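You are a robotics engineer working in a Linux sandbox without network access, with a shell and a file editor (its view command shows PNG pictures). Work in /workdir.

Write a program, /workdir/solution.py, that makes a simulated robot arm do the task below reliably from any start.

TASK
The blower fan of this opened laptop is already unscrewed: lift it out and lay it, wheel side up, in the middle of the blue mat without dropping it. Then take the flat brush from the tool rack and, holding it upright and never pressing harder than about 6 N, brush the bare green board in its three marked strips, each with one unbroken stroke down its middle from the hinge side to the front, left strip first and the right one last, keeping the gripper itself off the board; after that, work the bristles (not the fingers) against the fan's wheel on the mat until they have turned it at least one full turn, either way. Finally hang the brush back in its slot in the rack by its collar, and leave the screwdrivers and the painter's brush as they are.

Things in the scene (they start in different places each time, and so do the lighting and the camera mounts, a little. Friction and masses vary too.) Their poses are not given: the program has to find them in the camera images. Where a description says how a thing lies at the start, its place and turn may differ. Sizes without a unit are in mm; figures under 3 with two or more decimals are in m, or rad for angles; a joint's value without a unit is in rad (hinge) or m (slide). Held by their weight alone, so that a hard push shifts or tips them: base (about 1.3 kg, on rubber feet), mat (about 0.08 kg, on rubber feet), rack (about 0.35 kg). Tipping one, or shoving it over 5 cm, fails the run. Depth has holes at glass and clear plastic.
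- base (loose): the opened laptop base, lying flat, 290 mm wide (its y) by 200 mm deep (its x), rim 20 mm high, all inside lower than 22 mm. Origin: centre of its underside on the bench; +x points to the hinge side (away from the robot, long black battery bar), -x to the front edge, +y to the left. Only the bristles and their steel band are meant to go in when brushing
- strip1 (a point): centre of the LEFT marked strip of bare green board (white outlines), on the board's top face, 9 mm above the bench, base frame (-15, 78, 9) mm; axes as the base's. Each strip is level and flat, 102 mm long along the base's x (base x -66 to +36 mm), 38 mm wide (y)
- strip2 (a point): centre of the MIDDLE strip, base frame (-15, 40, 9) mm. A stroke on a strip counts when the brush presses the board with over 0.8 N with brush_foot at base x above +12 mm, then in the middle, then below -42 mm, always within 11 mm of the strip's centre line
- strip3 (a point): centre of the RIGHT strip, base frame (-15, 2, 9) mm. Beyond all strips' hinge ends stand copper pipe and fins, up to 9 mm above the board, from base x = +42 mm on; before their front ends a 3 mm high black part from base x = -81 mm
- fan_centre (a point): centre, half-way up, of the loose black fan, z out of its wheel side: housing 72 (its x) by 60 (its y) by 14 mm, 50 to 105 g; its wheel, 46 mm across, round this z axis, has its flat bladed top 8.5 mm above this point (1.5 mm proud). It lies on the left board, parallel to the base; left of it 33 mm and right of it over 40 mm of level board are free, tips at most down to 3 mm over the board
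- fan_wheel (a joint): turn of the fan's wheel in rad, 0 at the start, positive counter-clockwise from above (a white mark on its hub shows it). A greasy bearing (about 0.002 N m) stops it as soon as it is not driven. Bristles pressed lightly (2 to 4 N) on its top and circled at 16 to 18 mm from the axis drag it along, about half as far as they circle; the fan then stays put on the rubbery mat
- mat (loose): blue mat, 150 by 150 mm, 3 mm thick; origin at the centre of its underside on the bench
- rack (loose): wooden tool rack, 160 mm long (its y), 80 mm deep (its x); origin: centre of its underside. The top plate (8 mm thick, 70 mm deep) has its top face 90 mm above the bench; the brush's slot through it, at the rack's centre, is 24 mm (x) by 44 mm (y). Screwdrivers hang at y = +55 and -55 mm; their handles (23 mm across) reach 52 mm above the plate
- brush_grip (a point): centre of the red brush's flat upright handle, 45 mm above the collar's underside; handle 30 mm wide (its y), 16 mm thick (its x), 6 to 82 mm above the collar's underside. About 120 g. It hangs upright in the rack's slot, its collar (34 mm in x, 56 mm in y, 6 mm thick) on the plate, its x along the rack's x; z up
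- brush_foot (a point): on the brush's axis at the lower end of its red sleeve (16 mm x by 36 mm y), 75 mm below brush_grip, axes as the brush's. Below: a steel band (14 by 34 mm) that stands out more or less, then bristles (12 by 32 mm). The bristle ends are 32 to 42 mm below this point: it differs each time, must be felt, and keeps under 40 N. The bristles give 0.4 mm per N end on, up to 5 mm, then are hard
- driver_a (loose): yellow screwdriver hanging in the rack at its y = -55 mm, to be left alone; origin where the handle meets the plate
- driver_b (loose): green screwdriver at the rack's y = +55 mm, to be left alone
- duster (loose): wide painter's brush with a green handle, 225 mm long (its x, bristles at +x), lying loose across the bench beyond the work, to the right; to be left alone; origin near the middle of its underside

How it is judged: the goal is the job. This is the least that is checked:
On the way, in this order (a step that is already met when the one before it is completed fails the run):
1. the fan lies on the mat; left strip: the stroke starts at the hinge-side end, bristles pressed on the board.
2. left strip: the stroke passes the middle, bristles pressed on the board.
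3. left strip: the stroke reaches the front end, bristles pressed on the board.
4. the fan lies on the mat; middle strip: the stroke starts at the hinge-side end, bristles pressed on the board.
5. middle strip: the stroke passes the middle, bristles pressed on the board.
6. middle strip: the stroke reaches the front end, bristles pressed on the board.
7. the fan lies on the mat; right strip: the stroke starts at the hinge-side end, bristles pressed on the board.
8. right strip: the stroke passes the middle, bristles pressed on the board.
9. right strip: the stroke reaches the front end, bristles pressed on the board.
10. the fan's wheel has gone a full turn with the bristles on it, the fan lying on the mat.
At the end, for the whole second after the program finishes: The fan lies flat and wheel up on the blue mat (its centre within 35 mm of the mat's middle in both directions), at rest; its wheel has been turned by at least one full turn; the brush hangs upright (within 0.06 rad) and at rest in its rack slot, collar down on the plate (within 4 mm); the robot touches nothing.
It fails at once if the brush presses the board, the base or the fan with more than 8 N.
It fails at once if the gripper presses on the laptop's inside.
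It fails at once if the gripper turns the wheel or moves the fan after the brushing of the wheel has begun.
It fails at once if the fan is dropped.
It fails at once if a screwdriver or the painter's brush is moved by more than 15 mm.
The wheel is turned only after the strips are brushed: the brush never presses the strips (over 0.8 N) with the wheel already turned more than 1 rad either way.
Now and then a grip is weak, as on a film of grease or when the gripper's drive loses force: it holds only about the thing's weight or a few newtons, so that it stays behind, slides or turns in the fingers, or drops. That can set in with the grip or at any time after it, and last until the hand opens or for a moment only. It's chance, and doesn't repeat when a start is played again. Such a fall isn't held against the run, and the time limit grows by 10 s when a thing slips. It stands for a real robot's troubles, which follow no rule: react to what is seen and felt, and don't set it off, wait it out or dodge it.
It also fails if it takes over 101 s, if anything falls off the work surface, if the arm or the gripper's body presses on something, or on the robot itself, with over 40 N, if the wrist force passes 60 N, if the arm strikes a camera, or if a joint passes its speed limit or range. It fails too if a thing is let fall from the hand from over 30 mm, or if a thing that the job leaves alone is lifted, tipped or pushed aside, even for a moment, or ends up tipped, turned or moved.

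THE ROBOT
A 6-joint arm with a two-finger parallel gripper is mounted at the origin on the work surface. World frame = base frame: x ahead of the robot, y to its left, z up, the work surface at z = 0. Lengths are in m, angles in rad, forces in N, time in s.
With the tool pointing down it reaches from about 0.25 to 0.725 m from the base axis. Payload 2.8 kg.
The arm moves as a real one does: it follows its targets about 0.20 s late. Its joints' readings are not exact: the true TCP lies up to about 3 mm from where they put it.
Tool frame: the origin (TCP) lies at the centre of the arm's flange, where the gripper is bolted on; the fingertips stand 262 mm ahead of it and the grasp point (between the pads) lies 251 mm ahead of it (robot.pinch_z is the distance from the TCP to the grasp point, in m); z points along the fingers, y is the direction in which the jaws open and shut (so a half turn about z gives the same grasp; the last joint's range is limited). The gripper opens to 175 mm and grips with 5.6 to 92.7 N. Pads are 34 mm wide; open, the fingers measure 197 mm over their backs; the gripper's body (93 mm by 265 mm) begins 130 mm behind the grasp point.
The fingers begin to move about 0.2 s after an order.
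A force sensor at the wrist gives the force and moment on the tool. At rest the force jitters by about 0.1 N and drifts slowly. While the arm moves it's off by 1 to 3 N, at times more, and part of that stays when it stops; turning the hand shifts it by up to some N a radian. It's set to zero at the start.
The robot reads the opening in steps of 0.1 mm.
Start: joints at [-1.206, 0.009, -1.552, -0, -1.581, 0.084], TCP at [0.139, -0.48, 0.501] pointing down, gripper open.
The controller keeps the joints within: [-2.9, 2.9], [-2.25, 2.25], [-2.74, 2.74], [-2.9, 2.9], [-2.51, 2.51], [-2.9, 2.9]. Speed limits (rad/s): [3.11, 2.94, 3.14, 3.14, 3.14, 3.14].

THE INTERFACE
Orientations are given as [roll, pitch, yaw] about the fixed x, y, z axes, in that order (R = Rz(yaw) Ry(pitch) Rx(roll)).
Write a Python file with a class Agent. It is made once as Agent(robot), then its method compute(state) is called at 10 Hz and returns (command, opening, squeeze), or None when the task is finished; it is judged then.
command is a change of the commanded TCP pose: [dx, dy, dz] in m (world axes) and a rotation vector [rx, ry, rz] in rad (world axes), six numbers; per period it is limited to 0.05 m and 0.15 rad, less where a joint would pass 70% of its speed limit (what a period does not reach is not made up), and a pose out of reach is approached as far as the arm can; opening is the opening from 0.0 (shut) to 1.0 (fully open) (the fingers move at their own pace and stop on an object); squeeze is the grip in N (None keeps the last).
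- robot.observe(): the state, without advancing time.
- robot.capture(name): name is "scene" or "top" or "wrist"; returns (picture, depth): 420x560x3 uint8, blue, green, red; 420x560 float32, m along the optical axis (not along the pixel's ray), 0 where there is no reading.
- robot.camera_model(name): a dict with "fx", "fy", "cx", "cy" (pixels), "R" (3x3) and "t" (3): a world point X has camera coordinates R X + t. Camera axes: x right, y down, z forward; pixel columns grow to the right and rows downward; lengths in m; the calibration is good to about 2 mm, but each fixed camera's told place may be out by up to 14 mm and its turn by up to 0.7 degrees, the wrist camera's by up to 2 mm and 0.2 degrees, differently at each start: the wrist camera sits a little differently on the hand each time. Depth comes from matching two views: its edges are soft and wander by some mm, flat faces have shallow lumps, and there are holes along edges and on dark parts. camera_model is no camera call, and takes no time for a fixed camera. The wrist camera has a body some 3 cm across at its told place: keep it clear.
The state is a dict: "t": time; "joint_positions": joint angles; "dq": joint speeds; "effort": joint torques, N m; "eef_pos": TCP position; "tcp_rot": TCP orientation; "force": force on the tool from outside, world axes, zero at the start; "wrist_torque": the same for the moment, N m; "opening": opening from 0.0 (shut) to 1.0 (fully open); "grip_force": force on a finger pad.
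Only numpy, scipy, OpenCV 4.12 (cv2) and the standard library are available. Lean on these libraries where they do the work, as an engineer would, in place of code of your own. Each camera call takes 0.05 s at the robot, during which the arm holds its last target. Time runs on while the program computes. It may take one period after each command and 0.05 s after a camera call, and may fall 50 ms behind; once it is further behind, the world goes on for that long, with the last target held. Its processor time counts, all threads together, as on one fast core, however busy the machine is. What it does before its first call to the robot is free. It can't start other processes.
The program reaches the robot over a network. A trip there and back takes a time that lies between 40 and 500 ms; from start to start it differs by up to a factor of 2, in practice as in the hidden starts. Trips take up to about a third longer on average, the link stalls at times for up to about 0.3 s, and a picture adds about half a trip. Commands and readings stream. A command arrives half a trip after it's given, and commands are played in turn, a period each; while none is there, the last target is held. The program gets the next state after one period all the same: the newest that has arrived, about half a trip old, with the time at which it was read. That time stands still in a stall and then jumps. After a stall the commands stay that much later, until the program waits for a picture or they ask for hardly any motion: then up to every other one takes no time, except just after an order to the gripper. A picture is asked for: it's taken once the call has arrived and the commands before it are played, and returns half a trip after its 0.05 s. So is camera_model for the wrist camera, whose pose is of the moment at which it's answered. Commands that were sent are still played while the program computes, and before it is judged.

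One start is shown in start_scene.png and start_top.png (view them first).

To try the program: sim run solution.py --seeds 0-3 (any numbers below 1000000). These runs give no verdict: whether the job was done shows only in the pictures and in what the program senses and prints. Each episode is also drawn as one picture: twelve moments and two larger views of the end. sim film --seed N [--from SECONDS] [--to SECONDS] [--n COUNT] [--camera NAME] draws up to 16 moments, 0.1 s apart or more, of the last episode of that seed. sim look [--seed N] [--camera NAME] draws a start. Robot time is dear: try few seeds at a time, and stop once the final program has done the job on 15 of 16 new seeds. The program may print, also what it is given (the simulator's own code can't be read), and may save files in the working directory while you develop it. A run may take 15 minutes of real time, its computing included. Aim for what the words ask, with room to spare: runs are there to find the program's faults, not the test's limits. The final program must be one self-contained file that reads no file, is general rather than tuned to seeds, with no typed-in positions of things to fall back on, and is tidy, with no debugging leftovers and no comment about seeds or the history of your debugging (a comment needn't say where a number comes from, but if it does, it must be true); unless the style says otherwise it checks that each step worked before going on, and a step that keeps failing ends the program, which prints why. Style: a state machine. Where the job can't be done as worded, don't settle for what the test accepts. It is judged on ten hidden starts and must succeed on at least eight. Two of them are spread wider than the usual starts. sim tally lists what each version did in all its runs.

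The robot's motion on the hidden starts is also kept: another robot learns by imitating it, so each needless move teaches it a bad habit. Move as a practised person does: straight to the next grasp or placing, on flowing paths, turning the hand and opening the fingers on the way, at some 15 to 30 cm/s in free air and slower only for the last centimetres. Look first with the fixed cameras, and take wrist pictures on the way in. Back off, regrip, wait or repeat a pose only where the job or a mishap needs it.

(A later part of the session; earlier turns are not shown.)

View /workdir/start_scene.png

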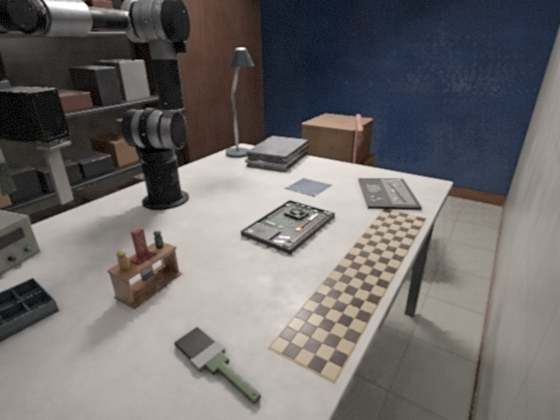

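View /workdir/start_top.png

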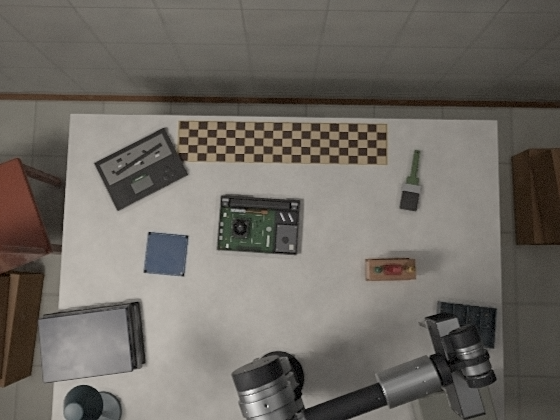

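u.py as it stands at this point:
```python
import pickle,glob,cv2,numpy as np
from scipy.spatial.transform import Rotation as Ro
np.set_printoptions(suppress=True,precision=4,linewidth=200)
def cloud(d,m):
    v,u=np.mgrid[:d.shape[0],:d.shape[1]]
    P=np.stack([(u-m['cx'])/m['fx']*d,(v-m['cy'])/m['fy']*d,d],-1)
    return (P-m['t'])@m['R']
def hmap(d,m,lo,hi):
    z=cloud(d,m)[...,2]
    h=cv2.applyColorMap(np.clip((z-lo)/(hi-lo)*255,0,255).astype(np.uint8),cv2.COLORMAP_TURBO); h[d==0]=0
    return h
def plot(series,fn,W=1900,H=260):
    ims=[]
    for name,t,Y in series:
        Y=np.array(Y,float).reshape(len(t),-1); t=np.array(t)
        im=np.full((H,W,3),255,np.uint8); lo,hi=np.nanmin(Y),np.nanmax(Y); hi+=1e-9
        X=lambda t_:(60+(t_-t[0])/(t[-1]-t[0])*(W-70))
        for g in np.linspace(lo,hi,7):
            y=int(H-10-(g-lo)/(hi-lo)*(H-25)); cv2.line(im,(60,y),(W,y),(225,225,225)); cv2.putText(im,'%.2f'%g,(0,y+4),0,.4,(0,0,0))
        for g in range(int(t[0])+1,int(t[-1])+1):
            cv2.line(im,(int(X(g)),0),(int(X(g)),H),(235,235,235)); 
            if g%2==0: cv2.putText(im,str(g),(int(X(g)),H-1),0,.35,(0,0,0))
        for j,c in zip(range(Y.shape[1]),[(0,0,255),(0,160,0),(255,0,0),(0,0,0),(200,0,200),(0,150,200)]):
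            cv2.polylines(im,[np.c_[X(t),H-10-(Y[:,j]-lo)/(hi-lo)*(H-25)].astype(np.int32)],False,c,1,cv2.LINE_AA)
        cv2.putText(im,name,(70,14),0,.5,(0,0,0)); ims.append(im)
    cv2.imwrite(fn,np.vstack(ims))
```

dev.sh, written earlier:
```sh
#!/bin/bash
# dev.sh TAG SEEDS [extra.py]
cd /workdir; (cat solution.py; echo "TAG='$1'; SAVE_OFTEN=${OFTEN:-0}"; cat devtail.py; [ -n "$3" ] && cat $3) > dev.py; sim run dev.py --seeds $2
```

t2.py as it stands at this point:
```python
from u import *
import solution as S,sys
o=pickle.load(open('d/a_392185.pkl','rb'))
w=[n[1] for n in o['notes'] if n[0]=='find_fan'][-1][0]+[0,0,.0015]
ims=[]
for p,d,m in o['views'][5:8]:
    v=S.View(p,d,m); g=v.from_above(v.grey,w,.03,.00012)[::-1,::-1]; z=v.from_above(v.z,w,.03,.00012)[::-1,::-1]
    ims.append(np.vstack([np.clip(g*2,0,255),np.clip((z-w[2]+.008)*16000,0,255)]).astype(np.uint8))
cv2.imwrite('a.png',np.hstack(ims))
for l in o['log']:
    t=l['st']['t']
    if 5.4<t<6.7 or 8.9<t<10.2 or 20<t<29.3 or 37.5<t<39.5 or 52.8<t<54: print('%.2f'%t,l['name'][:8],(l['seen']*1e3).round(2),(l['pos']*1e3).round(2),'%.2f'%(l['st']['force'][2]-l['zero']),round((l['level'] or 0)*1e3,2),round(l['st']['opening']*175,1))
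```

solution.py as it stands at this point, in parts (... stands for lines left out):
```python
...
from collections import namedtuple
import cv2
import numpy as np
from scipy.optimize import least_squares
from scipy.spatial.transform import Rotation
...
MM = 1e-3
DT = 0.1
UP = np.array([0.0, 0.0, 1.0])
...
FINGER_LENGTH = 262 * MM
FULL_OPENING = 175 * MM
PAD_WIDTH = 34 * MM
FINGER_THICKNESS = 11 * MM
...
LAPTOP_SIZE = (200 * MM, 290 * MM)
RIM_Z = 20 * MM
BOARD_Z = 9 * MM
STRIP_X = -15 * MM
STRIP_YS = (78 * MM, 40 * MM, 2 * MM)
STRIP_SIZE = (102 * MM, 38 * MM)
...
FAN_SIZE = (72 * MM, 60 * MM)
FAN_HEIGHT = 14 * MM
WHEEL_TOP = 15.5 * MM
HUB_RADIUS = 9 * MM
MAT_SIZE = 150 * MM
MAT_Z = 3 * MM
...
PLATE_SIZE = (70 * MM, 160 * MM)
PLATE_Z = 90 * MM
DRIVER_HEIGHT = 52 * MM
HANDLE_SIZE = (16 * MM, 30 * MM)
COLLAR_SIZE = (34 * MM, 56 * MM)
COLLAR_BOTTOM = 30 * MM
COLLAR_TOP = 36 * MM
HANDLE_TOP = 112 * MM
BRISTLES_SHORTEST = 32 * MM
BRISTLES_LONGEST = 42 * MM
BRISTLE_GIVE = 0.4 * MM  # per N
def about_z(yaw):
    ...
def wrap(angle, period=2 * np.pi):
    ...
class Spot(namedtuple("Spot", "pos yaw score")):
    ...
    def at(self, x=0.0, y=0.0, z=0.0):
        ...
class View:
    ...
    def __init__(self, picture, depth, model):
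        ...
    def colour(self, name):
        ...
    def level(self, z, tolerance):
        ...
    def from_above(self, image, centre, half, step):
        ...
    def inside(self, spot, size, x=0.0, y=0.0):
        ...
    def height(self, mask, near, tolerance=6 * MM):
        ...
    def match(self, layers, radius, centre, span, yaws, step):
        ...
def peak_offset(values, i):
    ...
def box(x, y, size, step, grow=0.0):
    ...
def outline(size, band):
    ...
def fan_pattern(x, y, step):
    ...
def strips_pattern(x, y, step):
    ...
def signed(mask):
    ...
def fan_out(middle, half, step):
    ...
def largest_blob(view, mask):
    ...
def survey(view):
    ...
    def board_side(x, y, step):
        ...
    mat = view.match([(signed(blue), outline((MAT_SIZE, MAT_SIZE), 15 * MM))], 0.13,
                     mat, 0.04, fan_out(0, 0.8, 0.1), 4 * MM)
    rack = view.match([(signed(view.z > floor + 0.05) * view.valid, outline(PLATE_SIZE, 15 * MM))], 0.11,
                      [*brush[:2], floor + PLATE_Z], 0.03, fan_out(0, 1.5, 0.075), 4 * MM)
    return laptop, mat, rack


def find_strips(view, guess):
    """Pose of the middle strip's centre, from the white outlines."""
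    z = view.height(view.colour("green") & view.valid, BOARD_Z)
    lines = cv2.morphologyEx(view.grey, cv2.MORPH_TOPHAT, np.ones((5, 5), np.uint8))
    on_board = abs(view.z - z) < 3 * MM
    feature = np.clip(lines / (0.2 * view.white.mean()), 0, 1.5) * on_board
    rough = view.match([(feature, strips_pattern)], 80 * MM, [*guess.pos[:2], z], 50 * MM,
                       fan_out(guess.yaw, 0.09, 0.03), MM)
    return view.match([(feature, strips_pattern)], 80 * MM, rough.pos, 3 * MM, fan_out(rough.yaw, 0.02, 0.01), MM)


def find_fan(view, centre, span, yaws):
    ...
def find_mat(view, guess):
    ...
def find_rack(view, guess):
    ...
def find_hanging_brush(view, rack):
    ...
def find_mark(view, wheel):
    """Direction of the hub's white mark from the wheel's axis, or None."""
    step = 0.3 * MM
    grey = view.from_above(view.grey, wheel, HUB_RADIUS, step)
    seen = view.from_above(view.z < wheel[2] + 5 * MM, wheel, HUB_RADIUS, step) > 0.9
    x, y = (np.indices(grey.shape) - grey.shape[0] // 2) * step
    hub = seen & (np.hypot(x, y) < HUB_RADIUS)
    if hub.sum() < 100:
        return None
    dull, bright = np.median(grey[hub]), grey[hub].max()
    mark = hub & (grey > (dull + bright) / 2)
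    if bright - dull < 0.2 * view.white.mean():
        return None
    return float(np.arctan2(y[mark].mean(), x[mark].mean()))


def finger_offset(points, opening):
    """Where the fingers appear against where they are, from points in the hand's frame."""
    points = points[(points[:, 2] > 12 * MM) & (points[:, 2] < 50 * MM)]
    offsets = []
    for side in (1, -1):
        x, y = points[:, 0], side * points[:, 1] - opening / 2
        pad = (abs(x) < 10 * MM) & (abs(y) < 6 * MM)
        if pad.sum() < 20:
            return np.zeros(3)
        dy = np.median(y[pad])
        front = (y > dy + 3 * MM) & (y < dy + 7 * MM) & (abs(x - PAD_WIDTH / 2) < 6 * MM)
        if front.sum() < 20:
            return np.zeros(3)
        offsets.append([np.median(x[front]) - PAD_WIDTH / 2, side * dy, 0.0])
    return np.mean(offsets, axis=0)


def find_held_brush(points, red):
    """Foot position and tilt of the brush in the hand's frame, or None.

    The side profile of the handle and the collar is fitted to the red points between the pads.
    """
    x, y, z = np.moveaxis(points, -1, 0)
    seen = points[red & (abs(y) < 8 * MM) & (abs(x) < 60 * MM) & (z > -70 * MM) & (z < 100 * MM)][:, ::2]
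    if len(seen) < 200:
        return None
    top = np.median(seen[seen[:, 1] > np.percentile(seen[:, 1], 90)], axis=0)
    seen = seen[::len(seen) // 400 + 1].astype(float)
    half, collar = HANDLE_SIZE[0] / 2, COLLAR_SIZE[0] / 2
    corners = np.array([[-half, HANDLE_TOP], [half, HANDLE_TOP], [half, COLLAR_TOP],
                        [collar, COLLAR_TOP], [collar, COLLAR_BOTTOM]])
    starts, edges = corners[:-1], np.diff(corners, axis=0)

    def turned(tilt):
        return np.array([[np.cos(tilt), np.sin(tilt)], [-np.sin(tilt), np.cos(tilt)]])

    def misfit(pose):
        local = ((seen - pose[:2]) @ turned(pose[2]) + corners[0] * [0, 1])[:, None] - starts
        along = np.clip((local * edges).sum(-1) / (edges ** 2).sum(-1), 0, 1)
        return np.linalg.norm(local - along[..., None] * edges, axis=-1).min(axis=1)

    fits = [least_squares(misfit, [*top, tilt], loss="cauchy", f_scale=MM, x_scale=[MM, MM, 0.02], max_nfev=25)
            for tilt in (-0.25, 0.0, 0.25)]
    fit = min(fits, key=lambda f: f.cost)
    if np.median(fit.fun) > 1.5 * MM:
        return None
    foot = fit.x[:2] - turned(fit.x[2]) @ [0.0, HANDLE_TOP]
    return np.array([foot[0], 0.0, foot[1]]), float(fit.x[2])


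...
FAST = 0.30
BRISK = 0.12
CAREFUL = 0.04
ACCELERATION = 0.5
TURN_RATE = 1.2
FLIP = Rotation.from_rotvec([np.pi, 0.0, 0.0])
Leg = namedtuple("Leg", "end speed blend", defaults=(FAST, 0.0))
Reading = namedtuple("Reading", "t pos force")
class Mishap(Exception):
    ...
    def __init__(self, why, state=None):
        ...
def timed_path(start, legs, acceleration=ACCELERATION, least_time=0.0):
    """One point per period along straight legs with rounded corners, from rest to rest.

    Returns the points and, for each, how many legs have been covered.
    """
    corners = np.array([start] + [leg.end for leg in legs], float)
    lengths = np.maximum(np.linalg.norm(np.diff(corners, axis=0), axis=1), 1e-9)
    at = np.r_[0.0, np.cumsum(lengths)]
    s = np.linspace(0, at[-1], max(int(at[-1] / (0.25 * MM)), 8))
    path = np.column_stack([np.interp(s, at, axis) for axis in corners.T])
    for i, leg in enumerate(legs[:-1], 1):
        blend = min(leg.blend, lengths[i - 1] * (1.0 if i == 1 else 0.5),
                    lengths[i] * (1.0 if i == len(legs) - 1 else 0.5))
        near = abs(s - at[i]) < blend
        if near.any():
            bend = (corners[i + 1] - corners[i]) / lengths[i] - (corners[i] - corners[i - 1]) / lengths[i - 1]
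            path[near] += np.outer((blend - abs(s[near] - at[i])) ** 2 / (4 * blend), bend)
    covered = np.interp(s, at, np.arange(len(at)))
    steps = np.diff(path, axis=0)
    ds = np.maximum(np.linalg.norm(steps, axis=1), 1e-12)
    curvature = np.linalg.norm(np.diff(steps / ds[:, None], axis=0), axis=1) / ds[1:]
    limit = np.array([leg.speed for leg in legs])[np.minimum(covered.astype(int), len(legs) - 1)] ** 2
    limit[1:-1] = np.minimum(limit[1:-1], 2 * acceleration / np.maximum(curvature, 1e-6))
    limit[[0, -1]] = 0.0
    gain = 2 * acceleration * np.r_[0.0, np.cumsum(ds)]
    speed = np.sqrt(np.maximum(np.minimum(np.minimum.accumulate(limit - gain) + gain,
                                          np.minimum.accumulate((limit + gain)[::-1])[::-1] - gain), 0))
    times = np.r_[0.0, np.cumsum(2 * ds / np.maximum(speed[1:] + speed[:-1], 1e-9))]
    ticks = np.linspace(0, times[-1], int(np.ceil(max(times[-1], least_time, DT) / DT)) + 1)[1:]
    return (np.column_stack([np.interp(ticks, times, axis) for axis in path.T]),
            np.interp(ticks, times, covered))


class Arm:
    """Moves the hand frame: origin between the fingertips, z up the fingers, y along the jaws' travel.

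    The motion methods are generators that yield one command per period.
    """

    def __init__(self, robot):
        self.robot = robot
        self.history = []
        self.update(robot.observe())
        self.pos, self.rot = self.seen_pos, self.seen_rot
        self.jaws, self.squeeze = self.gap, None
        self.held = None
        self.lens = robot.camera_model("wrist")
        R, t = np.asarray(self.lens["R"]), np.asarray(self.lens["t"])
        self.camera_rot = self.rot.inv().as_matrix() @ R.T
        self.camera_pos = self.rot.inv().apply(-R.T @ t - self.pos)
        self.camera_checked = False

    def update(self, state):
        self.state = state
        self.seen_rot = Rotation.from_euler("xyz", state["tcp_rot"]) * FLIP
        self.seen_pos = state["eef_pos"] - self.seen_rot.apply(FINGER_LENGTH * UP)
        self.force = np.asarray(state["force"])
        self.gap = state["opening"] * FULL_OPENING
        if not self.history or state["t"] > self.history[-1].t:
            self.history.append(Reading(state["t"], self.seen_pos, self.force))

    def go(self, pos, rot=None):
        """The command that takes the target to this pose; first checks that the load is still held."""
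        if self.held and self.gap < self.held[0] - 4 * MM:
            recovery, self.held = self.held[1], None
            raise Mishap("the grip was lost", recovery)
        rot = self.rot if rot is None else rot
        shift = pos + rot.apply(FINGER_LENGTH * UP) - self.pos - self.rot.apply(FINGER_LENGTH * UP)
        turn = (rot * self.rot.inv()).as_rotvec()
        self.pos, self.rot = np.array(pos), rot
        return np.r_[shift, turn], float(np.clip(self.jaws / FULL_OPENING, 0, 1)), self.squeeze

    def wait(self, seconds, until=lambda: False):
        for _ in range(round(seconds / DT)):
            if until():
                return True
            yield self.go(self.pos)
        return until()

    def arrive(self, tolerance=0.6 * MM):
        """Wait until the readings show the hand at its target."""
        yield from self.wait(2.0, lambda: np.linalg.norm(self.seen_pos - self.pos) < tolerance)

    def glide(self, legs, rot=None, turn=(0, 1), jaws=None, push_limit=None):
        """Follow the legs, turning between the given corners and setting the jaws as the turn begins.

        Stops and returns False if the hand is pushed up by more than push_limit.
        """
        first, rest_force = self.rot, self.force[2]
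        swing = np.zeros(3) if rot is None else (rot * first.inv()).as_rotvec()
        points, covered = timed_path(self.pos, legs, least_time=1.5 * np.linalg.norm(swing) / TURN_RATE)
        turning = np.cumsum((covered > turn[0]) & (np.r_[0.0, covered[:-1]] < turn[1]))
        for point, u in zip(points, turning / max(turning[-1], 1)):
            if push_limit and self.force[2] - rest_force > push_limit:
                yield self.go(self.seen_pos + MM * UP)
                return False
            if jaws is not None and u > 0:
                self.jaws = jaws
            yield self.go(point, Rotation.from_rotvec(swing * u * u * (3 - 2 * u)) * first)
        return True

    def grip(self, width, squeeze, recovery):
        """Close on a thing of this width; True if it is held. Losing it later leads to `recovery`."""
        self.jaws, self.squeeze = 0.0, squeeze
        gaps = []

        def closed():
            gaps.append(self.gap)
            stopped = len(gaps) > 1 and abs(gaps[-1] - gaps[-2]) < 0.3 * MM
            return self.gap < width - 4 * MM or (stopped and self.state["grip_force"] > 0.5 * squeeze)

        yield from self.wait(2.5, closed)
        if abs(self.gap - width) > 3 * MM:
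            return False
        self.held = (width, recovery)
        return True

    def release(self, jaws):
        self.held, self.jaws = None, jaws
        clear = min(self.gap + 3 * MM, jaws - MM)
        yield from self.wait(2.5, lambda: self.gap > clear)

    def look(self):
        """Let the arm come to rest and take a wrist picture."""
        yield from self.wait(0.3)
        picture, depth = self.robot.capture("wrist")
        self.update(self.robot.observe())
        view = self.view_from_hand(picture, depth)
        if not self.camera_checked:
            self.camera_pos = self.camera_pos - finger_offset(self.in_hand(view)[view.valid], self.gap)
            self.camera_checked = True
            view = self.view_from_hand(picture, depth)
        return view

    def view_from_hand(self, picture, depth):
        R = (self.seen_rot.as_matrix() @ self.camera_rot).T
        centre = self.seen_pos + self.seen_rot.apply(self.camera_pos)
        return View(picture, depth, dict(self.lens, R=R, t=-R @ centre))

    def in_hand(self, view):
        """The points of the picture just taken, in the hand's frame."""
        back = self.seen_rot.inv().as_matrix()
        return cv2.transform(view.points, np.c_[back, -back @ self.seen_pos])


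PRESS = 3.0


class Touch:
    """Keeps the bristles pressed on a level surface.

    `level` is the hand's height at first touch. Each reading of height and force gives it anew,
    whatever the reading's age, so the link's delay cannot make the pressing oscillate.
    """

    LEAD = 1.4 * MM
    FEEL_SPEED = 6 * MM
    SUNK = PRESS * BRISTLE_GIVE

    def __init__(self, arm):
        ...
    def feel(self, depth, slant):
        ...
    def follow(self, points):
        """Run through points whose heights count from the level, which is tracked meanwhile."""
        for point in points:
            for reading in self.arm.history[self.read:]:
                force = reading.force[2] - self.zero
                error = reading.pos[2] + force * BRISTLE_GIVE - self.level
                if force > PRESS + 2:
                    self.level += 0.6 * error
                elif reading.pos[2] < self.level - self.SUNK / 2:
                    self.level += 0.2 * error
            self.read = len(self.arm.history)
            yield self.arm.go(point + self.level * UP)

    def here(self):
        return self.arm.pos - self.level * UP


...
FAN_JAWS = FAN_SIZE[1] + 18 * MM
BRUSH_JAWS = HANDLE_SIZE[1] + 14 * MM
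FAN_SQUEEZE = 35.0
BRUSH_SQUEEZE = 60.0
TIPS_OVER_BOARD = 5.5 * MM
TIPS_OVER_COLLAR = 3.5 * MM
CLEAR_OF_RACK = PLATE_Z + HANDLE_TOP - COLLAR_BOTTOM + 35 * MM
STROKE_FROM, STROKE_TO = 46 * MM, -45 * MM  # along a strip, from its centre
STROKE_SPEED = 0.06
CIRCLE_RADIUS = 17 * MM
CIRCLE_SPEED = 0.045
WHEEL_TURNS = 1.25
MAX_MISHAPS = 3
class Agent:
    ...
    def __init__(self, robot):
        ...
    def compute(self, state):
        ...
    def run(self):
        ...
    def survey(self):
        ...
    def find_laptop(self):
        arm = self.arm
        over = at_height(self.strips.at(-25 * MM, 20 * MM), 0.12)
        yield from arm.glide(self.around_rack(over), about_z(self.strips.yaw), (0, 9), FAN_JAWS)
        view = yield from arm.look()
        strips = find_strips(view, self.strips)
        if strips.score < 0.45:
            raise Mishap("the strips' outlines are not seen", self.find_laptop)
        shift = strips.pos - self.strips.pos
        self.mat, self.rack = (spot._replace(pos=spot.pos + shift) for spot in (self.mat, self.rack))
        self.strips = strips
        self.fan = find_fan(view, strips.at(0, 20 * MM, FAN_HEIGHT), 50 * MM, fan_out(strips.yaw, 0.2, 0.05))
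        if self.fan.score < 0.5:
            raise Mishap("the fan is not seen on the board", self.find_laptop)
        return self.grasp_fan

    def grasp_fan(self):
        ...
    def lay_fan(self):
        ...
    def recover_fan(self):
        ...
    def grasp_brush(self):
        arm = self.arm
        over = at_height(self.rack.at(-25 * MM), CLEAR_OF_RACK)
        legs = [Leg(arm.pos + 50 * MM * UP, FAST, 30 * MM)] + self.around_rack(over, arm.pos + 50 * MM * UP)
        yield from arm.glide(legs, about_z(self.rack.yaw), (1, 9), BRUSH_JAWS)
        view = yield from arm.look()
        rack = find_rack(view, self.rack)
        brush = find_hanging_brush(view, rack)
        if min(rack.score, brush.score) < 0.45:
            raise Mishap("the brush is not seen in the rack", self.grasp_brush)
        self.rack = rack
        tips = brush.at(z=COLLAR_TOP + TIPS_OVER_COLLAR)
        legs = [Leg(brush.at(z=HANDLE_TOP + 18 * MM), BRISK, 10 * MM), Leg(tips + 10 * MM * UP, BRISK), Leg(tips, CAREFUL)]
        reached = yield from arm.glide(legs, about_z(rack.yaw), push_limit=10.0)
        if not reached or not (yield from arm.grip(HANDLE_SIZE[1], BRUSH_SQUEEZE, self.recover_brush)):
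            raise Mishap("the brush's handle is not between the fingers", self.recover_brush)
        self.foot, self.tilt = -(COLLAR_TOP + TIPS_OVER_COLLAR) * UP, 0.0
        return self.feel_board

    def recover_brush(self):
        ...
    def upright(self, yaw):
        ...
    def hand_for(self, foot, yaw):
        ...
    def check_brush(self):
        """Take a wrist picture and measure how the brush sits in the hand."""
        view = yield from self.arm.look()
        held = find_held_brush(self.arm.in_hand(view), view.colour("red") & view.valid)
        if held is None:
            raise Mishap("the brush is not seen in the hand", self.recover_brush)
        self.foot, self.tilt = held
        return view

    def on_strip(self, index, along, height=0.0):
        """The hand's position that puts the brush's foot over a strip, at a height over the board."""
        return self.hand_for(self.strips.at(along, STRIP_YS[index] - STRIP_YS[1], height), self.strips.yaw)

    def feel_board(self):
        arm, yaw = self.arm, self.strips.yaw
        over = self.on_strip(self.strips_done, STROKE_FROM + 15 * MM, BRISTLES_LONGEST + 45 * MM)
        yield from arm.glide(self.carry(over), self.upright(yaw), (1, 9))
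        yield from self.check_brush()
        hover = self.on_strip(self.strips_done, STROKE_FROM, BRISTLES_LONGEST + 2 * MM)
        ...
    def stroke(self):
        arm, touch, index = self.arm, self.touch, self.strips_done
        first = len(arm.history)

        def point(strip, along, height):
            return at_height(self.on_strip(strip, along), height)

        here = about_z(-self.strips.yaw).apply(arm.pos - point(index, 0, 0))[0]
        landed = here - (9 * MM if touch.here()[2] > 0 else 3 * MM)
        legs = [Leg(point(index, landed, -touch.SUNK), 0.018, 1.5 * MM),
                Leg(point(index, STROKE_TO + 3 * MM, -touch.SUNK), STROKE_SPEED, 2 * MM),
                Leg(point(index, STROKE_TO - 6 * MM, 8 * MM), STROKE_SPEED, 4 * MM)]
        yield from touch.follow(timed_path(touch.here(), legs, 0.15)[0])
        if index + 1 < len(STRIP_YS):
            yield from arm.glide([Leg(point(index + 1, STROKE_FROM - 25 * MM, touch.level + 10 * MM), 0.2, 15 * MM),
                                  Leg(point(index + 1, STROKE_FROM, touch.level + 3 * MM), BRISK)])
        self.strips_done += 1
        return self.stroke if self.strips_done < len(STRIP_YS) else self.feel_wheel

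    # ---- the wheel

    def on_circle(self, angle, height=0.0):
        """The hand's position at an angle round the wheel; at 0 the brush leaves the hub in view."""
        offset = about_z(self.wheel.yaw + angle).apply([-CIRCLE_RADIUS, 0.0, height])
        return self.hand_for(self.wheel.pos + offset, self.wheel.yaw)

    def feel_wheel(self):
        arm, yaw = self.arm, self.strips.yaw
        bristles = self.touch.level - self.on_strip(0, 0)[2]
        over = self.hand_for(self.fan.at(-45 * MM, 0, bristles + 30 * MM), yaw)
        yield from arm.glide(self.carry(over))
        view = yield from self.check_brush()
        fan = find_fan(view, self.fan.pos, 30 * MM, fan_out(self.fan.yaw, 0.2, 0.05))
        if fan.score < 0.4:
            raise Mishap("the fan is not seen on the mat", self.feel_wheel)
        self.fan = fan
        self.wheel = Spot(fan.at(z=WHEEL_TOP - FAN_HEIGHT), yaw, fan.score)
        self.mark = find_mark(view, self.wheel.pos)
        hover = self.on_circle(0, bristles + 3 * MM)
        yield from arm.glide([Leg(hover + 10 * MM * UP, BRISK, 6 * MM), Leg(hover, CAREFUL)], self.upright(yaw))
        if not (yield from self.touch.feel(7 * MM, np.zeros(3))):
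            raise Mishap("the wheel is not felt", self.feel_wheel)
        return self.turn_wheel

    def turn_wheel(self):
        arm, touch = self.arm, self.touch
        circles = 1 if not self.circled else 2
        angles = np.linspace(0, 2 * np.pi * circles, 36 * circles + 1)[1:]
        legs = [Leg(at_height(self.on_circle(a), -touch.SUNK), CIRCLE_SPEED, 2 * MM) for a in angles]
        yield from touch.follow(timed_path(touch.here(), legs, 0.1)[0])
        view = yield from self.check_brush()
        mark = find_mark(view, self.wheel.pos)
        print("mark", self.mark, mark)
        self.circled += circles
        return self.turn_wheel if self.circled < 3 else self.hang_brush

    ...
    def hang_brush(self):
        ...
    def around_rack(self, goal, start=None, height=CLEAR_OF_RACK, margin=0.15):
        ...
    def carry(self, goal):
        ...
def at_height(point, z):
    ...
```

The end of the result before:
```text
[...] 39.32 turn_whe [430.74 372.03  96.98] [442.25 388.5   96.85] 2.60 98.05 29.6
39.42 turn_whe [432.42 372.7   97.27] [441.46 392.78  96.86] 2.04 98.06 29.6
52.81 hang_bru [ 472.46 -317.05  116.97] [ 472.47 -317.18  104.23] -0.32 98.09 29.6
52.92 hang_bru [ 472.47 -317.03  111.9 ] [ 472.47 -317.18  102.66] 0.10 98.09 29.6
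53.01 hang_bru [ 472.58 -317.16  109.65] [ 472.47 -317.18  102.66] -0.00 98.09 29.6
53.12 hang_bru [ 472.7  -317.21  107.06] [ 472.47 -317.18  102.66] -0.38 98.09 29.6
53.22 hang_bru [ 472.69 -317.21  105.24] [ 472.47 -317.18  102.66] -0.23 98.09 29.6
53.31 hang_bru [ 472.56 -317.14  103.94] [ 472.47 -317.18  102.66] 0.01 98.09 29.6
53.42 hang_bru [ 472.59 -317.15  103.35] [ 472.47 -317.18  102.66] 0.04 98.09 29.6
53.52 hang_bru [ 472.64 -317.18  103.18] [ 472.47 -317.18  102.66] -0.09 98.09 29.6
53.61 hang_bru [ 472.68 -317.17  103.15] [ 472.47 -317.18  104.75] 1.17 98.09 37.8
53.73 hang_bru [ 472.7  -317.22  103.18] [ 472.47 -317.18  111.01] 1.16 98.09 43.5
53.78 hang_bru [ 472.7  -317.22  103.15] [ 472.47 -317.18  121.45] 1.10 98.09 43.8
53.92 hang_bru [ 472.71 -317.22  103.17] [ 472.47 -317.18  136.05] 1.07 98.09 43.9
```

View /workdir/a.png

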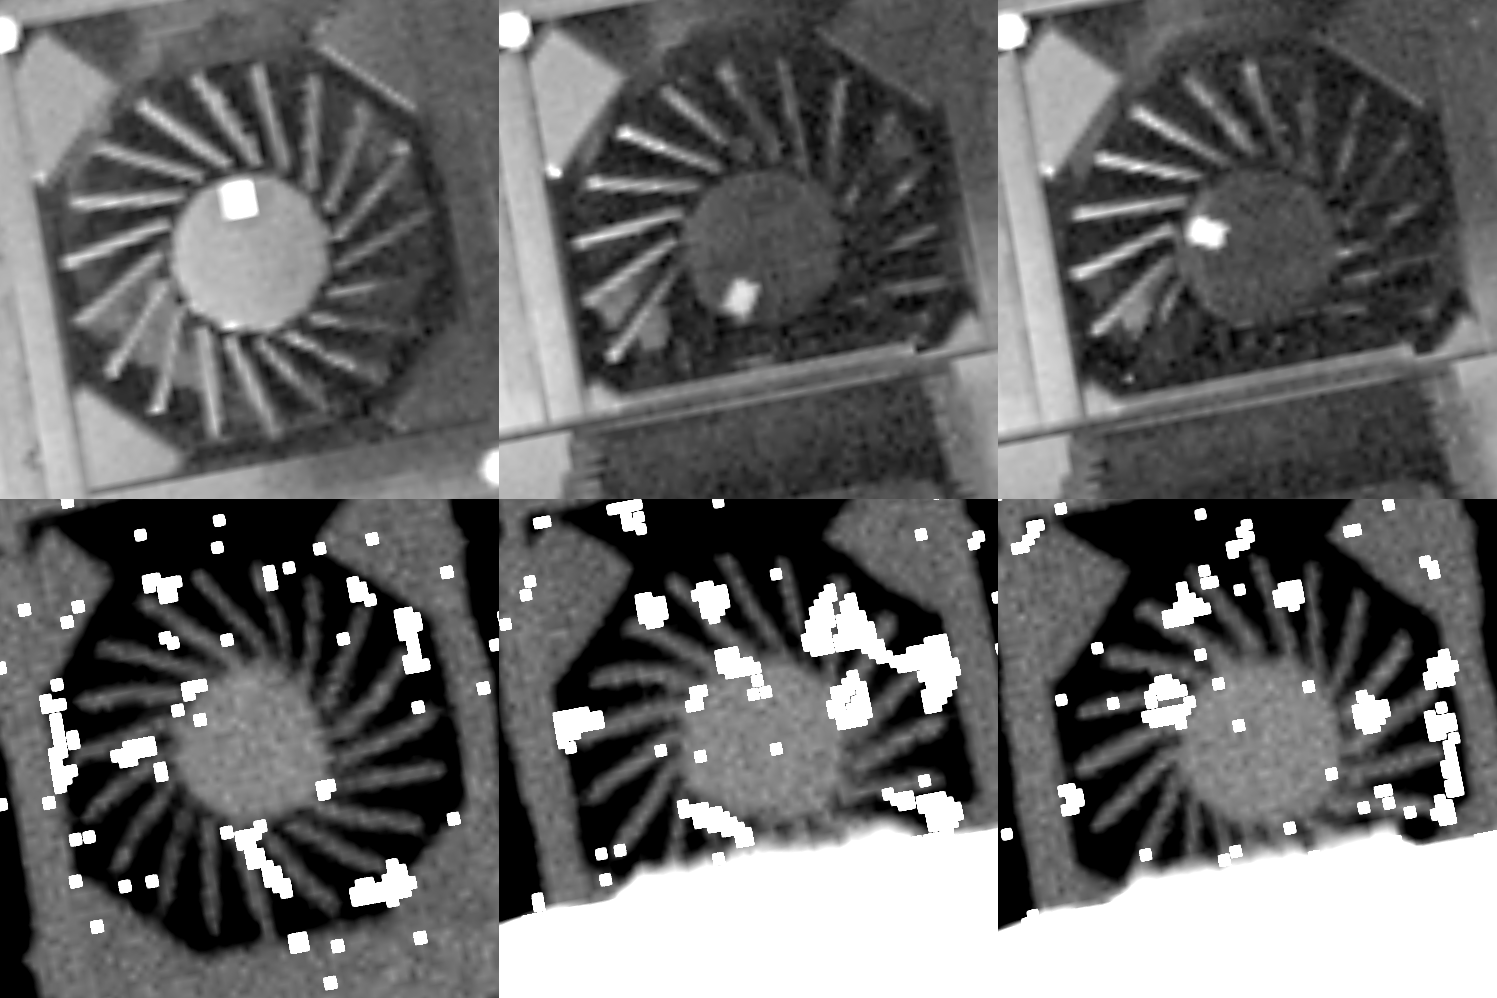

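```bash
cd /workdir; python3 - <<'E'
import pickle
o=pickle.load(open('d/a_392185.pkl','rb'))
for l in o['log'][:6]: print(l['st']['t'],l['seen'],l['pos'])
s=open('solution.py').read()
def R(a,b):
    global s
    assert s.count(a)==1,a
    s=s.replace(a,b)
R("yield from self.wait(0.3)\n        picture","yield from self.wait(0.5)\n        picture")
R('''        self.jaws, self.squeeze = 0.0, squeeze
''','''        yield from self.wait(0.2)
        self.jaws, self.squeeze = 0.0, squeeze
''')
R("seen = view.from_above(view.z < wheel[2] + 5 * MM, wheel, HUB_RADIUS, step) > 0.9","seen = view.from_above(view.valid & (view.z > wheel[2] + 10 * MM), wheel, HUB_RADIUS, step) < 0.1")
R("if bright - dull < 0.2 * view.white.mean():","if bright < 1.4 * dull + 10:")
R("yield self.arm.go(point + self.level * UP)","yield self.arm.go(point + (self.level - self.SHORTFALL) * UP)")
R("return self.arm.pos - self.level * UP","return self.arm.pos - (self.level - self.SHORTFALL) * UP")
R("    SUNK = PRESS * BRISTLE_GIVE\n","    SUNK = PRESS * BRISTLE_GIVE\n    SHORTFALL = 0.4 * MM  # the moving arm stays about this much above its target\n")
R('''        offset = about_z(self.wheel.yaw + angle).apply(''','''        offset = about_z(self.wheel.yaw + self.sense * angle).apply(''')
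R('''        hover = self.on_circle(0, bristles + 3 * MM)
''','''        self.sense = 1.0 if self.wheel.at(y=-MM) @ self.wheel.pos > self.wheel.pos @ self.wheel.pos else -1.0
        slant = about_z(yaw).apply([0.0, -1.2 * self.sense, 0.0])
        hover = self.on_circle(0, bristles) + 3 * MM * (UP - slant)
''')
R("self.touch.feel(7 * MM, np.zeros(3))","self.touch.feel(7 * MM, slant)")
R("36 * circles + 1)[1:]","18 * circles + 1)[1:]")
R("CIRCLE_SPEED, 2 * MM) for a","CIRCLE_SPEED, 3 * MM) for a")
open('solution.py','w').write(s)
E
cat > summ.py <<'E'
from u import *
import sys
for f in sys.argv[1:]:
    o=pickle.load(open(f,'rb')); L=o['log']; print('==',f,'end %.1f'%L[-1]['st']['t'])
    sc=[(n[5:],round(r[2],2)) for n,r in o['notes'] if isinstance(r,tuple) and len(r)==3]; print('  ',' '.join('%s:%.2f'%x for x in sc))
    print('   held',[(tuple((r[0][::2]*1e3).round(1).tolist()),round(r[1],3)) if r else None for n,r in o['notes'] if n=='find_held_brush'])
    print('   marks',[None if r is None else round(r,2) for n,r in o['notes'] if n=='find_mark'],'fing',[r*1e3 for n,r in o['notes'] if n=='finger_offset'])
    st=[r for n,r in o['notes'] if n=='find_strips']
    if not st: continue
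    c,yaw,_=st[-1]; runs=[];cur=[]
    for l in L:
        if l['name'] in('stroke','feel_wheel','feel_board') and l['level'] and l['seen'][2]<l['level']+.0005:
            b=Ro.from_rotvec([0,0,-yaw]).apply(l['seen']-c)*1e3; cur.append((b[0]-15,b[1]+40,l['st']['force'][2]-l['zero']))
        elif cur: runs.append(np.array(cur)); cur=[]
    for r in runs:
        if abs(r[0,0])>80 or abs(r[0,1]-40)>60: continue
        k=np.flatnonzero(r[:,2]>1.2)
        if not len(k): print('   no press'); continue
        q=r[k[0]:k[-1]+1]; m=q[(q[:,0]<14)&(q[:,0]>-48)]
        if len(m): print('   stroke x %.0f..%.0f y %.1f..%.1f  F min %.1f mean %.1f max %.1f'%(q[0,0],q[-1,0],q[:,1].min(),q[:,1].max(),m[:,2].min(),m[:,2].mean(),r[:,2].max()))
    F=np.array([l['st']['force'][2]-l['zero'] for l in L if l['name']=='turn_wheel'])
    if len(F)>10: print('   wheel F min %.1f mean %.1f max %.1f'%(F[8:].min(),F.mean(),F.max()))
    g=[(round(l['st']['t'],1),round(l['st']['grip_force']),round(l['st']['opening']*175,1)) for a,l in zip(L,L[1:]) if abs(a['st']['grip_force']-l['st']['grip_force'])>3]; print('   grip',g)
E
./dev.sh b 2-7; python3 summ.py d/b_*
```

```text
0.0583 [ 0.13856328 -0.48035357  0.23865559] [ 0.13967729 -0.47823053  0.23826725]
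0.4583 [ 0.13858649 -0.48037399  0.23868135] [ 0.14301532 -0.47193467  0.23718574]
0.5833 [ 0.13859204 -0.48036608  0.2386865 ] [ 0.1485795  -0.46144005  0.23538298]
0.6833 [ 0.13864804 -0.4803349   0.23884815] [ 0.15636945 -0.44674742  0.23285907]
0.7833 [ 0.13996066 -0.47730127  0.23857101] [ 0.16638514 -0.42785681  0.22961404]
0.875 [ 0.14304109 -0.47087881  0.23723208] [ 0.17862654 -0.40476826  0.22564788]
seed 2: ran (60.48 s, 0.17 s of it while the program computed)
  peaks (forces smoothed over 0.04 s; joint_speed as a share of its limit): {'wrist_N': 5.08, 'joint_speed': 0.23}
  printed:
    mark -0.17895111839443326 2.408029010308691
    mark -0.17895111839443326 1.445356733974944
    Spot(pos=array([0.48046643, 0.41514294, 0.06041254]), yaw=0.08204973086714655, score=0.8073155879974365) Spot(pos=array([0.47913418, 0.41490987, 0.09038242]), yaw=0.08204973086714655, score=0.8636379241943359)
    done
    LOG /workdir/d/b_704526.pkl
    0.2:find_laptop 3.8:grasp_fan 6.2:lay_fan 10.8:grasp_brush 17.2:feel_board 26.2:stroke 35.5:feel_wheel 41.0:turn_wheel 50.3:hang_brush 58.8:end
seed 3: ran (56.66 s, 0.18 s of it while the program computed)
  peaks (forces smoothed over 0.04 s; joint_speed as a share of its limit): {'wrist_N': 4.25, 'joint_speed': 0.28}
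  printed:
    mark 0.047233749595533024 2.688171597624066
    mark 0.047233749595533024 1.6955742437101837
    Spot(pos=array([0.56177535, 0.36066236, 0.06155518]), yaw=0.278181483221705, score=0.8611115217208862) Spot(pos=array([0.5607146 , 0.36029181, 0.09154875]), yaw=0.278181483221705, score=0.8649240732192993)
    done
    LOG /workdir/d/b_700401.pkl
    0.0:find_laptop 3.4:grasp_fan 5.8:lay_fan 10.1:grasp_brush 16.0:feel_board 23.4:stroke 32.8:feel_wheel 38.1:turn_wheel 47.3:hang_brush 55.1:end
seed 4: ran (58.79 s, 0.23 s of it while the program computed)
  peaks (forces smoothed over 0.04 s; joint_speed as a share of its limit): {'wrist_N': 3.55, 'joint_speed': 0.22}
  printed:
    mark -0.16938732174028118 -2.951045282053139
    mark -0.16938732174028118 -2.0835692079679466
    Spot(pos=array([ 0.47112618, -0.37553079,  0.05898074]), yaw=-0.07393526966800064, score=0.8110969066619873) Spot(pos=array([ 0.46928395, -0.37501376,  0.08893828]), yaw=-0.07393526966800064, score=0.8922752141952515)
    done
    LOG /workdir/d/b_703306.pkl
    0.1:find_laptop 4.0:grasp_fan 6.5:lay_fan 10.4:grasp_brush 16.5:feel_board 24.9:stroke 34.2:feel_wheel 39.9:turn_wheel 49.2:hang_brush 57.1:end
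seed 5: ran (57.68 s, 0.17 s of it while the program computed)
  peaks (forces smoothed over 0.04 s; joint_speed as a share of its limit): {'wrist_N': 4.34, 'joint_speed': 0.27}
  printed:
    mark -0.08320573553280768 2.368598434157913
    mark -0.08320573553280768 1.1107026788417436
    Spot(pos=array([0.47748075, 0.38647036, 0.06069719]), yaw=0.2080512939952304, score=0.793649435043335) Spot(pos=array([0.47613808, 0.38650469, 0.09049137]), yaw=0.2080512939952304, score=0.8305606245994568)
    done
    LOG /workdir/d/b_702348.pkl
    0.1:find_laptop 4.1:grasp_fan 6.5:lay_fan 11.1:grasp_brush 17.0:feel_board 23.4:stroke 32.7:feel_wheel 38.7:turn_wheel 48.0:hang_brush 56.1:end
seed 6: ran (20.55 s, 0.16 s of it while the program computed)
  peaks (forces smoothed over 0.04 s; joint_speed as a share of its limit): {'wrist_N': 2.33, 'joint_speed': 0.26}
  printed:
    18.2 s, feel_board: the grip was lost
    19.2 s, recover_brush: no recovery
    giving up in recover_brush: no recovery
    LOG /workdir/d/b_760727.pkl
    0.0:find_laptop 3.9:grasp_fan 6.3:lay_fan 11.1:grasp_brush 17.1:feel_board 18.2:recover_brush 19.2:end
seed 7: ran (58.5 s, 0.16 s of it while the program computed)
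  peaks (forces smoothed over 0.04 s; joint_speed as a share of its limit): {'wrist_N': 4.51, 'joint_speed': 0.26}
  printed:
    mark -0.05845563832575136 -2.6083124318284545
    mark -0.05845563832575136 -1.3294838483596427
    Spot(pos=array([ 0.46861917, -0.31908555,  0.06126549]), yaw=0.038390780463813855, score=0.8157948851585388) Spot(pos=array([ 0.46697638, -0.31922589,  0.09125793]), yaw=0.038390780463813855, score=0.8603155016899109)
    done
    LOG /workdir/d/b_752970.pkl
    0.1:find_laptop 3.7:grasp_fan 6.2:lay_fan 10.3:grasp_brush 16.5:feel_board 24.3:stroke 33.7:feel_wheel 39.2:turn_wheel 48.5:hang_brush 56.8:end
seed 2 drawn, picture: /workdir/pics/film_13_2.png
seed 3 drawn, picture: /workdir/pics/film_13_3.png
seed 4 drawn, picture: /workdir/pics/film_13_4.png
seed 5 drawn, picture: /workdir/pics/film_13_5.png
seed 6 drawn, picture: /workdir/pics/film_13_6.png
seed 7 drawn, picture: /workdir/pics/film_13_7.png
6 run
== d/b_700401.pkl end 55.1
   strips:0.86 fan:0.86 mat:0.66 fan:0.75 rack:0.86 hanging_brush:0.86 fan:0.88 hanging_brush:0.86
   held [((-1.4, -39.6), 0.008), ((-1.3, -39.6), 0.007), ((-1.4, -39.6), 0.008), ((-1.5, -39.6), 0.008), ((-1.2, -39.7), 0.005)]
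   marks [0.05, 2.69, 1.7] fing [array([ 0.5279, -0.7553,  0.    ])]
   stroke x 27..-50 y 78.0..78.3  F min 2.7 mean 3.1 max 3.7
   stroke x 18..-49 y 39.1..40.3  F min 1.5 mean 2.6 max 3.9
   stroke x 24..-50 y 1.0..2.1  F min 2.0 mean 2.7 max 3.4
   wheel F min 1.7 mean 3.2 max 5.5
   grip [(5.7, 35, 59.8), (10.0, 0, 60.8), (15.9, 60, 29.8), (53.5, 6, 30.0), (53.6, 0, 41.4)]
== d/b_702348.pkl end 56.1
   strips:0.85 fan:0.87 mat:0.62 fan:0.72 rack:0.83 hanging_brush:0.82 fan:0.87 hanging_brush:0.79
   held [((-0.5, -39.9), -0.009), ((-1.0, -40.1), 0.002), ((-1.0, -40.0), 0.004), ((-0.9, -40.0), 0.002), ((-0.7, -40.1), -0.005)]
   marks [-0.08, 2.37, 1.11] fing [array([ 1.9288, -1.3825,  0.    ])]
   stroke x 29..-53 y 78.0..78.1  F min 2.0 mean 2.8 max 3.7
   stroke x 25..-48 y 38.8..40.0  F min 2.3 mean 2.8 max 3.7
   stroke x 26..-52 y 1.0..2.1  F min 2.0 mean 2.9 max 3.6
   wheel F min 2.2 mean 3.2 max 4.4
   grip [(6.4, 35, 59.8), (11.1, 0, 68.4), (16.9, 60, 29.6), (54.6, 0, 40.3)]
== d/b_703306.pkl end 57.1
   strips:0.86 fan:0.89 mat:0.49 fan:0.74 rack:0.89 hanging_brush:0.86 fan:0.88 hanging_brush:0.81
   held [((-0.7, -39.7), -0.006), ((-0.9, -39.5), -0.002), ((-0.9, -39.6), -0.001), ((-1.2, -39.6), 0.003), ((-1.0, -39.5), -0.006)]
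   marks [-0.17, -2.95, -2.08] fing [array([ 0.9099, -0.781 ,  0.    ])]
   stroke x 28..-50 y 78.0..78.2  F min 1.9 mean 2.9 max 3.7
   stroke x 25..-50 y 38.5..40.0  F min 2.1 mean 2.9 max 3.8
   stroke x 23..-39 y 0.5..2.1  F min 1.9 mean 2.8 max 3.5
   wheel F min 2.1 mean 3.2 max 4.9
   grip [(6.4, 35, 59.8), (10.4, 0, 66.7), (16.4, 60, 29.6), (55.6, 0, 36.6)]
== d/b_704526.pkl end 58.8
   strips:0.83 fan:0.87 mat:0.65 fan:0.71 rack:0.86 hanging_brush:0.82 fan:0.87 hanging_brush:0.81
   held [((-0.4, -39.6), -0.009), ((-1.1, -39.5), 0.002), ((-0.7, -39.5), -0.003), ((-0.6, -39.6), -0.003), ((-0.9, -39.5), -0.004)]
   marks [-0.18, 2.41, 1.45] fing [array([-0.9098, -1.1947,  0.    ])]
   stroke x 25..-54 y 78.0..78.2  F min 1.9 mean 2.8 max 3.6
   stroke x 23..-53 y 38.9..40.1  F min 2.5 mean 3.0 max 3.8
   stroke x 24..-52 y 0.7..1.9  F min 2.1 mean 2.6 max 3.3
   wheel F min 1.9 mean 3.2 max 5.1
   grip [(6.1, 35, 59.8), (10.8, 0, 68.4), (17.1, 60, 29.6), (57.3, 0, 35.2)]
== d/b_752970.pkl end 56.8
   strips:0.83 fan:0.88 mat:0.65 fan:0.76 rack:0.86 hanging_brush:0.80 fan:0.82 hanging_brush:0.82
   held [((-1.4, -39.7), 0.004), ((-1.1, -39.7), 0.001), ((-0.8, -39.9), -0.001), ((-0.7, -39.8), -0.003), ((-1.0, -39.7), -0.0)]
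   marks [-0.06, -2.61, -1.33] fing [array([ 0.3849, -0.3726,  0.    ])]
   stroke x 28..-51 y 78.0..78.5  F min 2.7 mean 3.0 max 3.9
   stroke x 25..-45 y 38.7..40.4  F min 2.4 mean 3.0 max 3.6
   stroke x 23..-51 y 0.9..2.3  F min 1.7 mean 2.9 max 3.7
   wheel F min 1.6 mean 3.2 max 5.7
   grip [(6.0, 35, 59.8), (10.3, 0, 65.2), (16.4, 60, 29.6), (55.2, 0, 31.4)]
== d/b_760727.pkl end 19.2
   strips:0.80 fan:0.89 mat:0.50 fan:0.73 rack:0.88 hanging_brush:0.83
   held []
   marks [] fing [array([ 0.2254, -1.438 ,  0.    ])]
   grip [(6.2, 35, 59.8), (8.9, 14, 59.9), (9.0, 10, 59.9), (11.1, 0, 73.3), (17.1, 59, 29.8), (17.3, 25, 29.9), (17.4, 9, 29.9), (18.2, 0, 9.3)]
```

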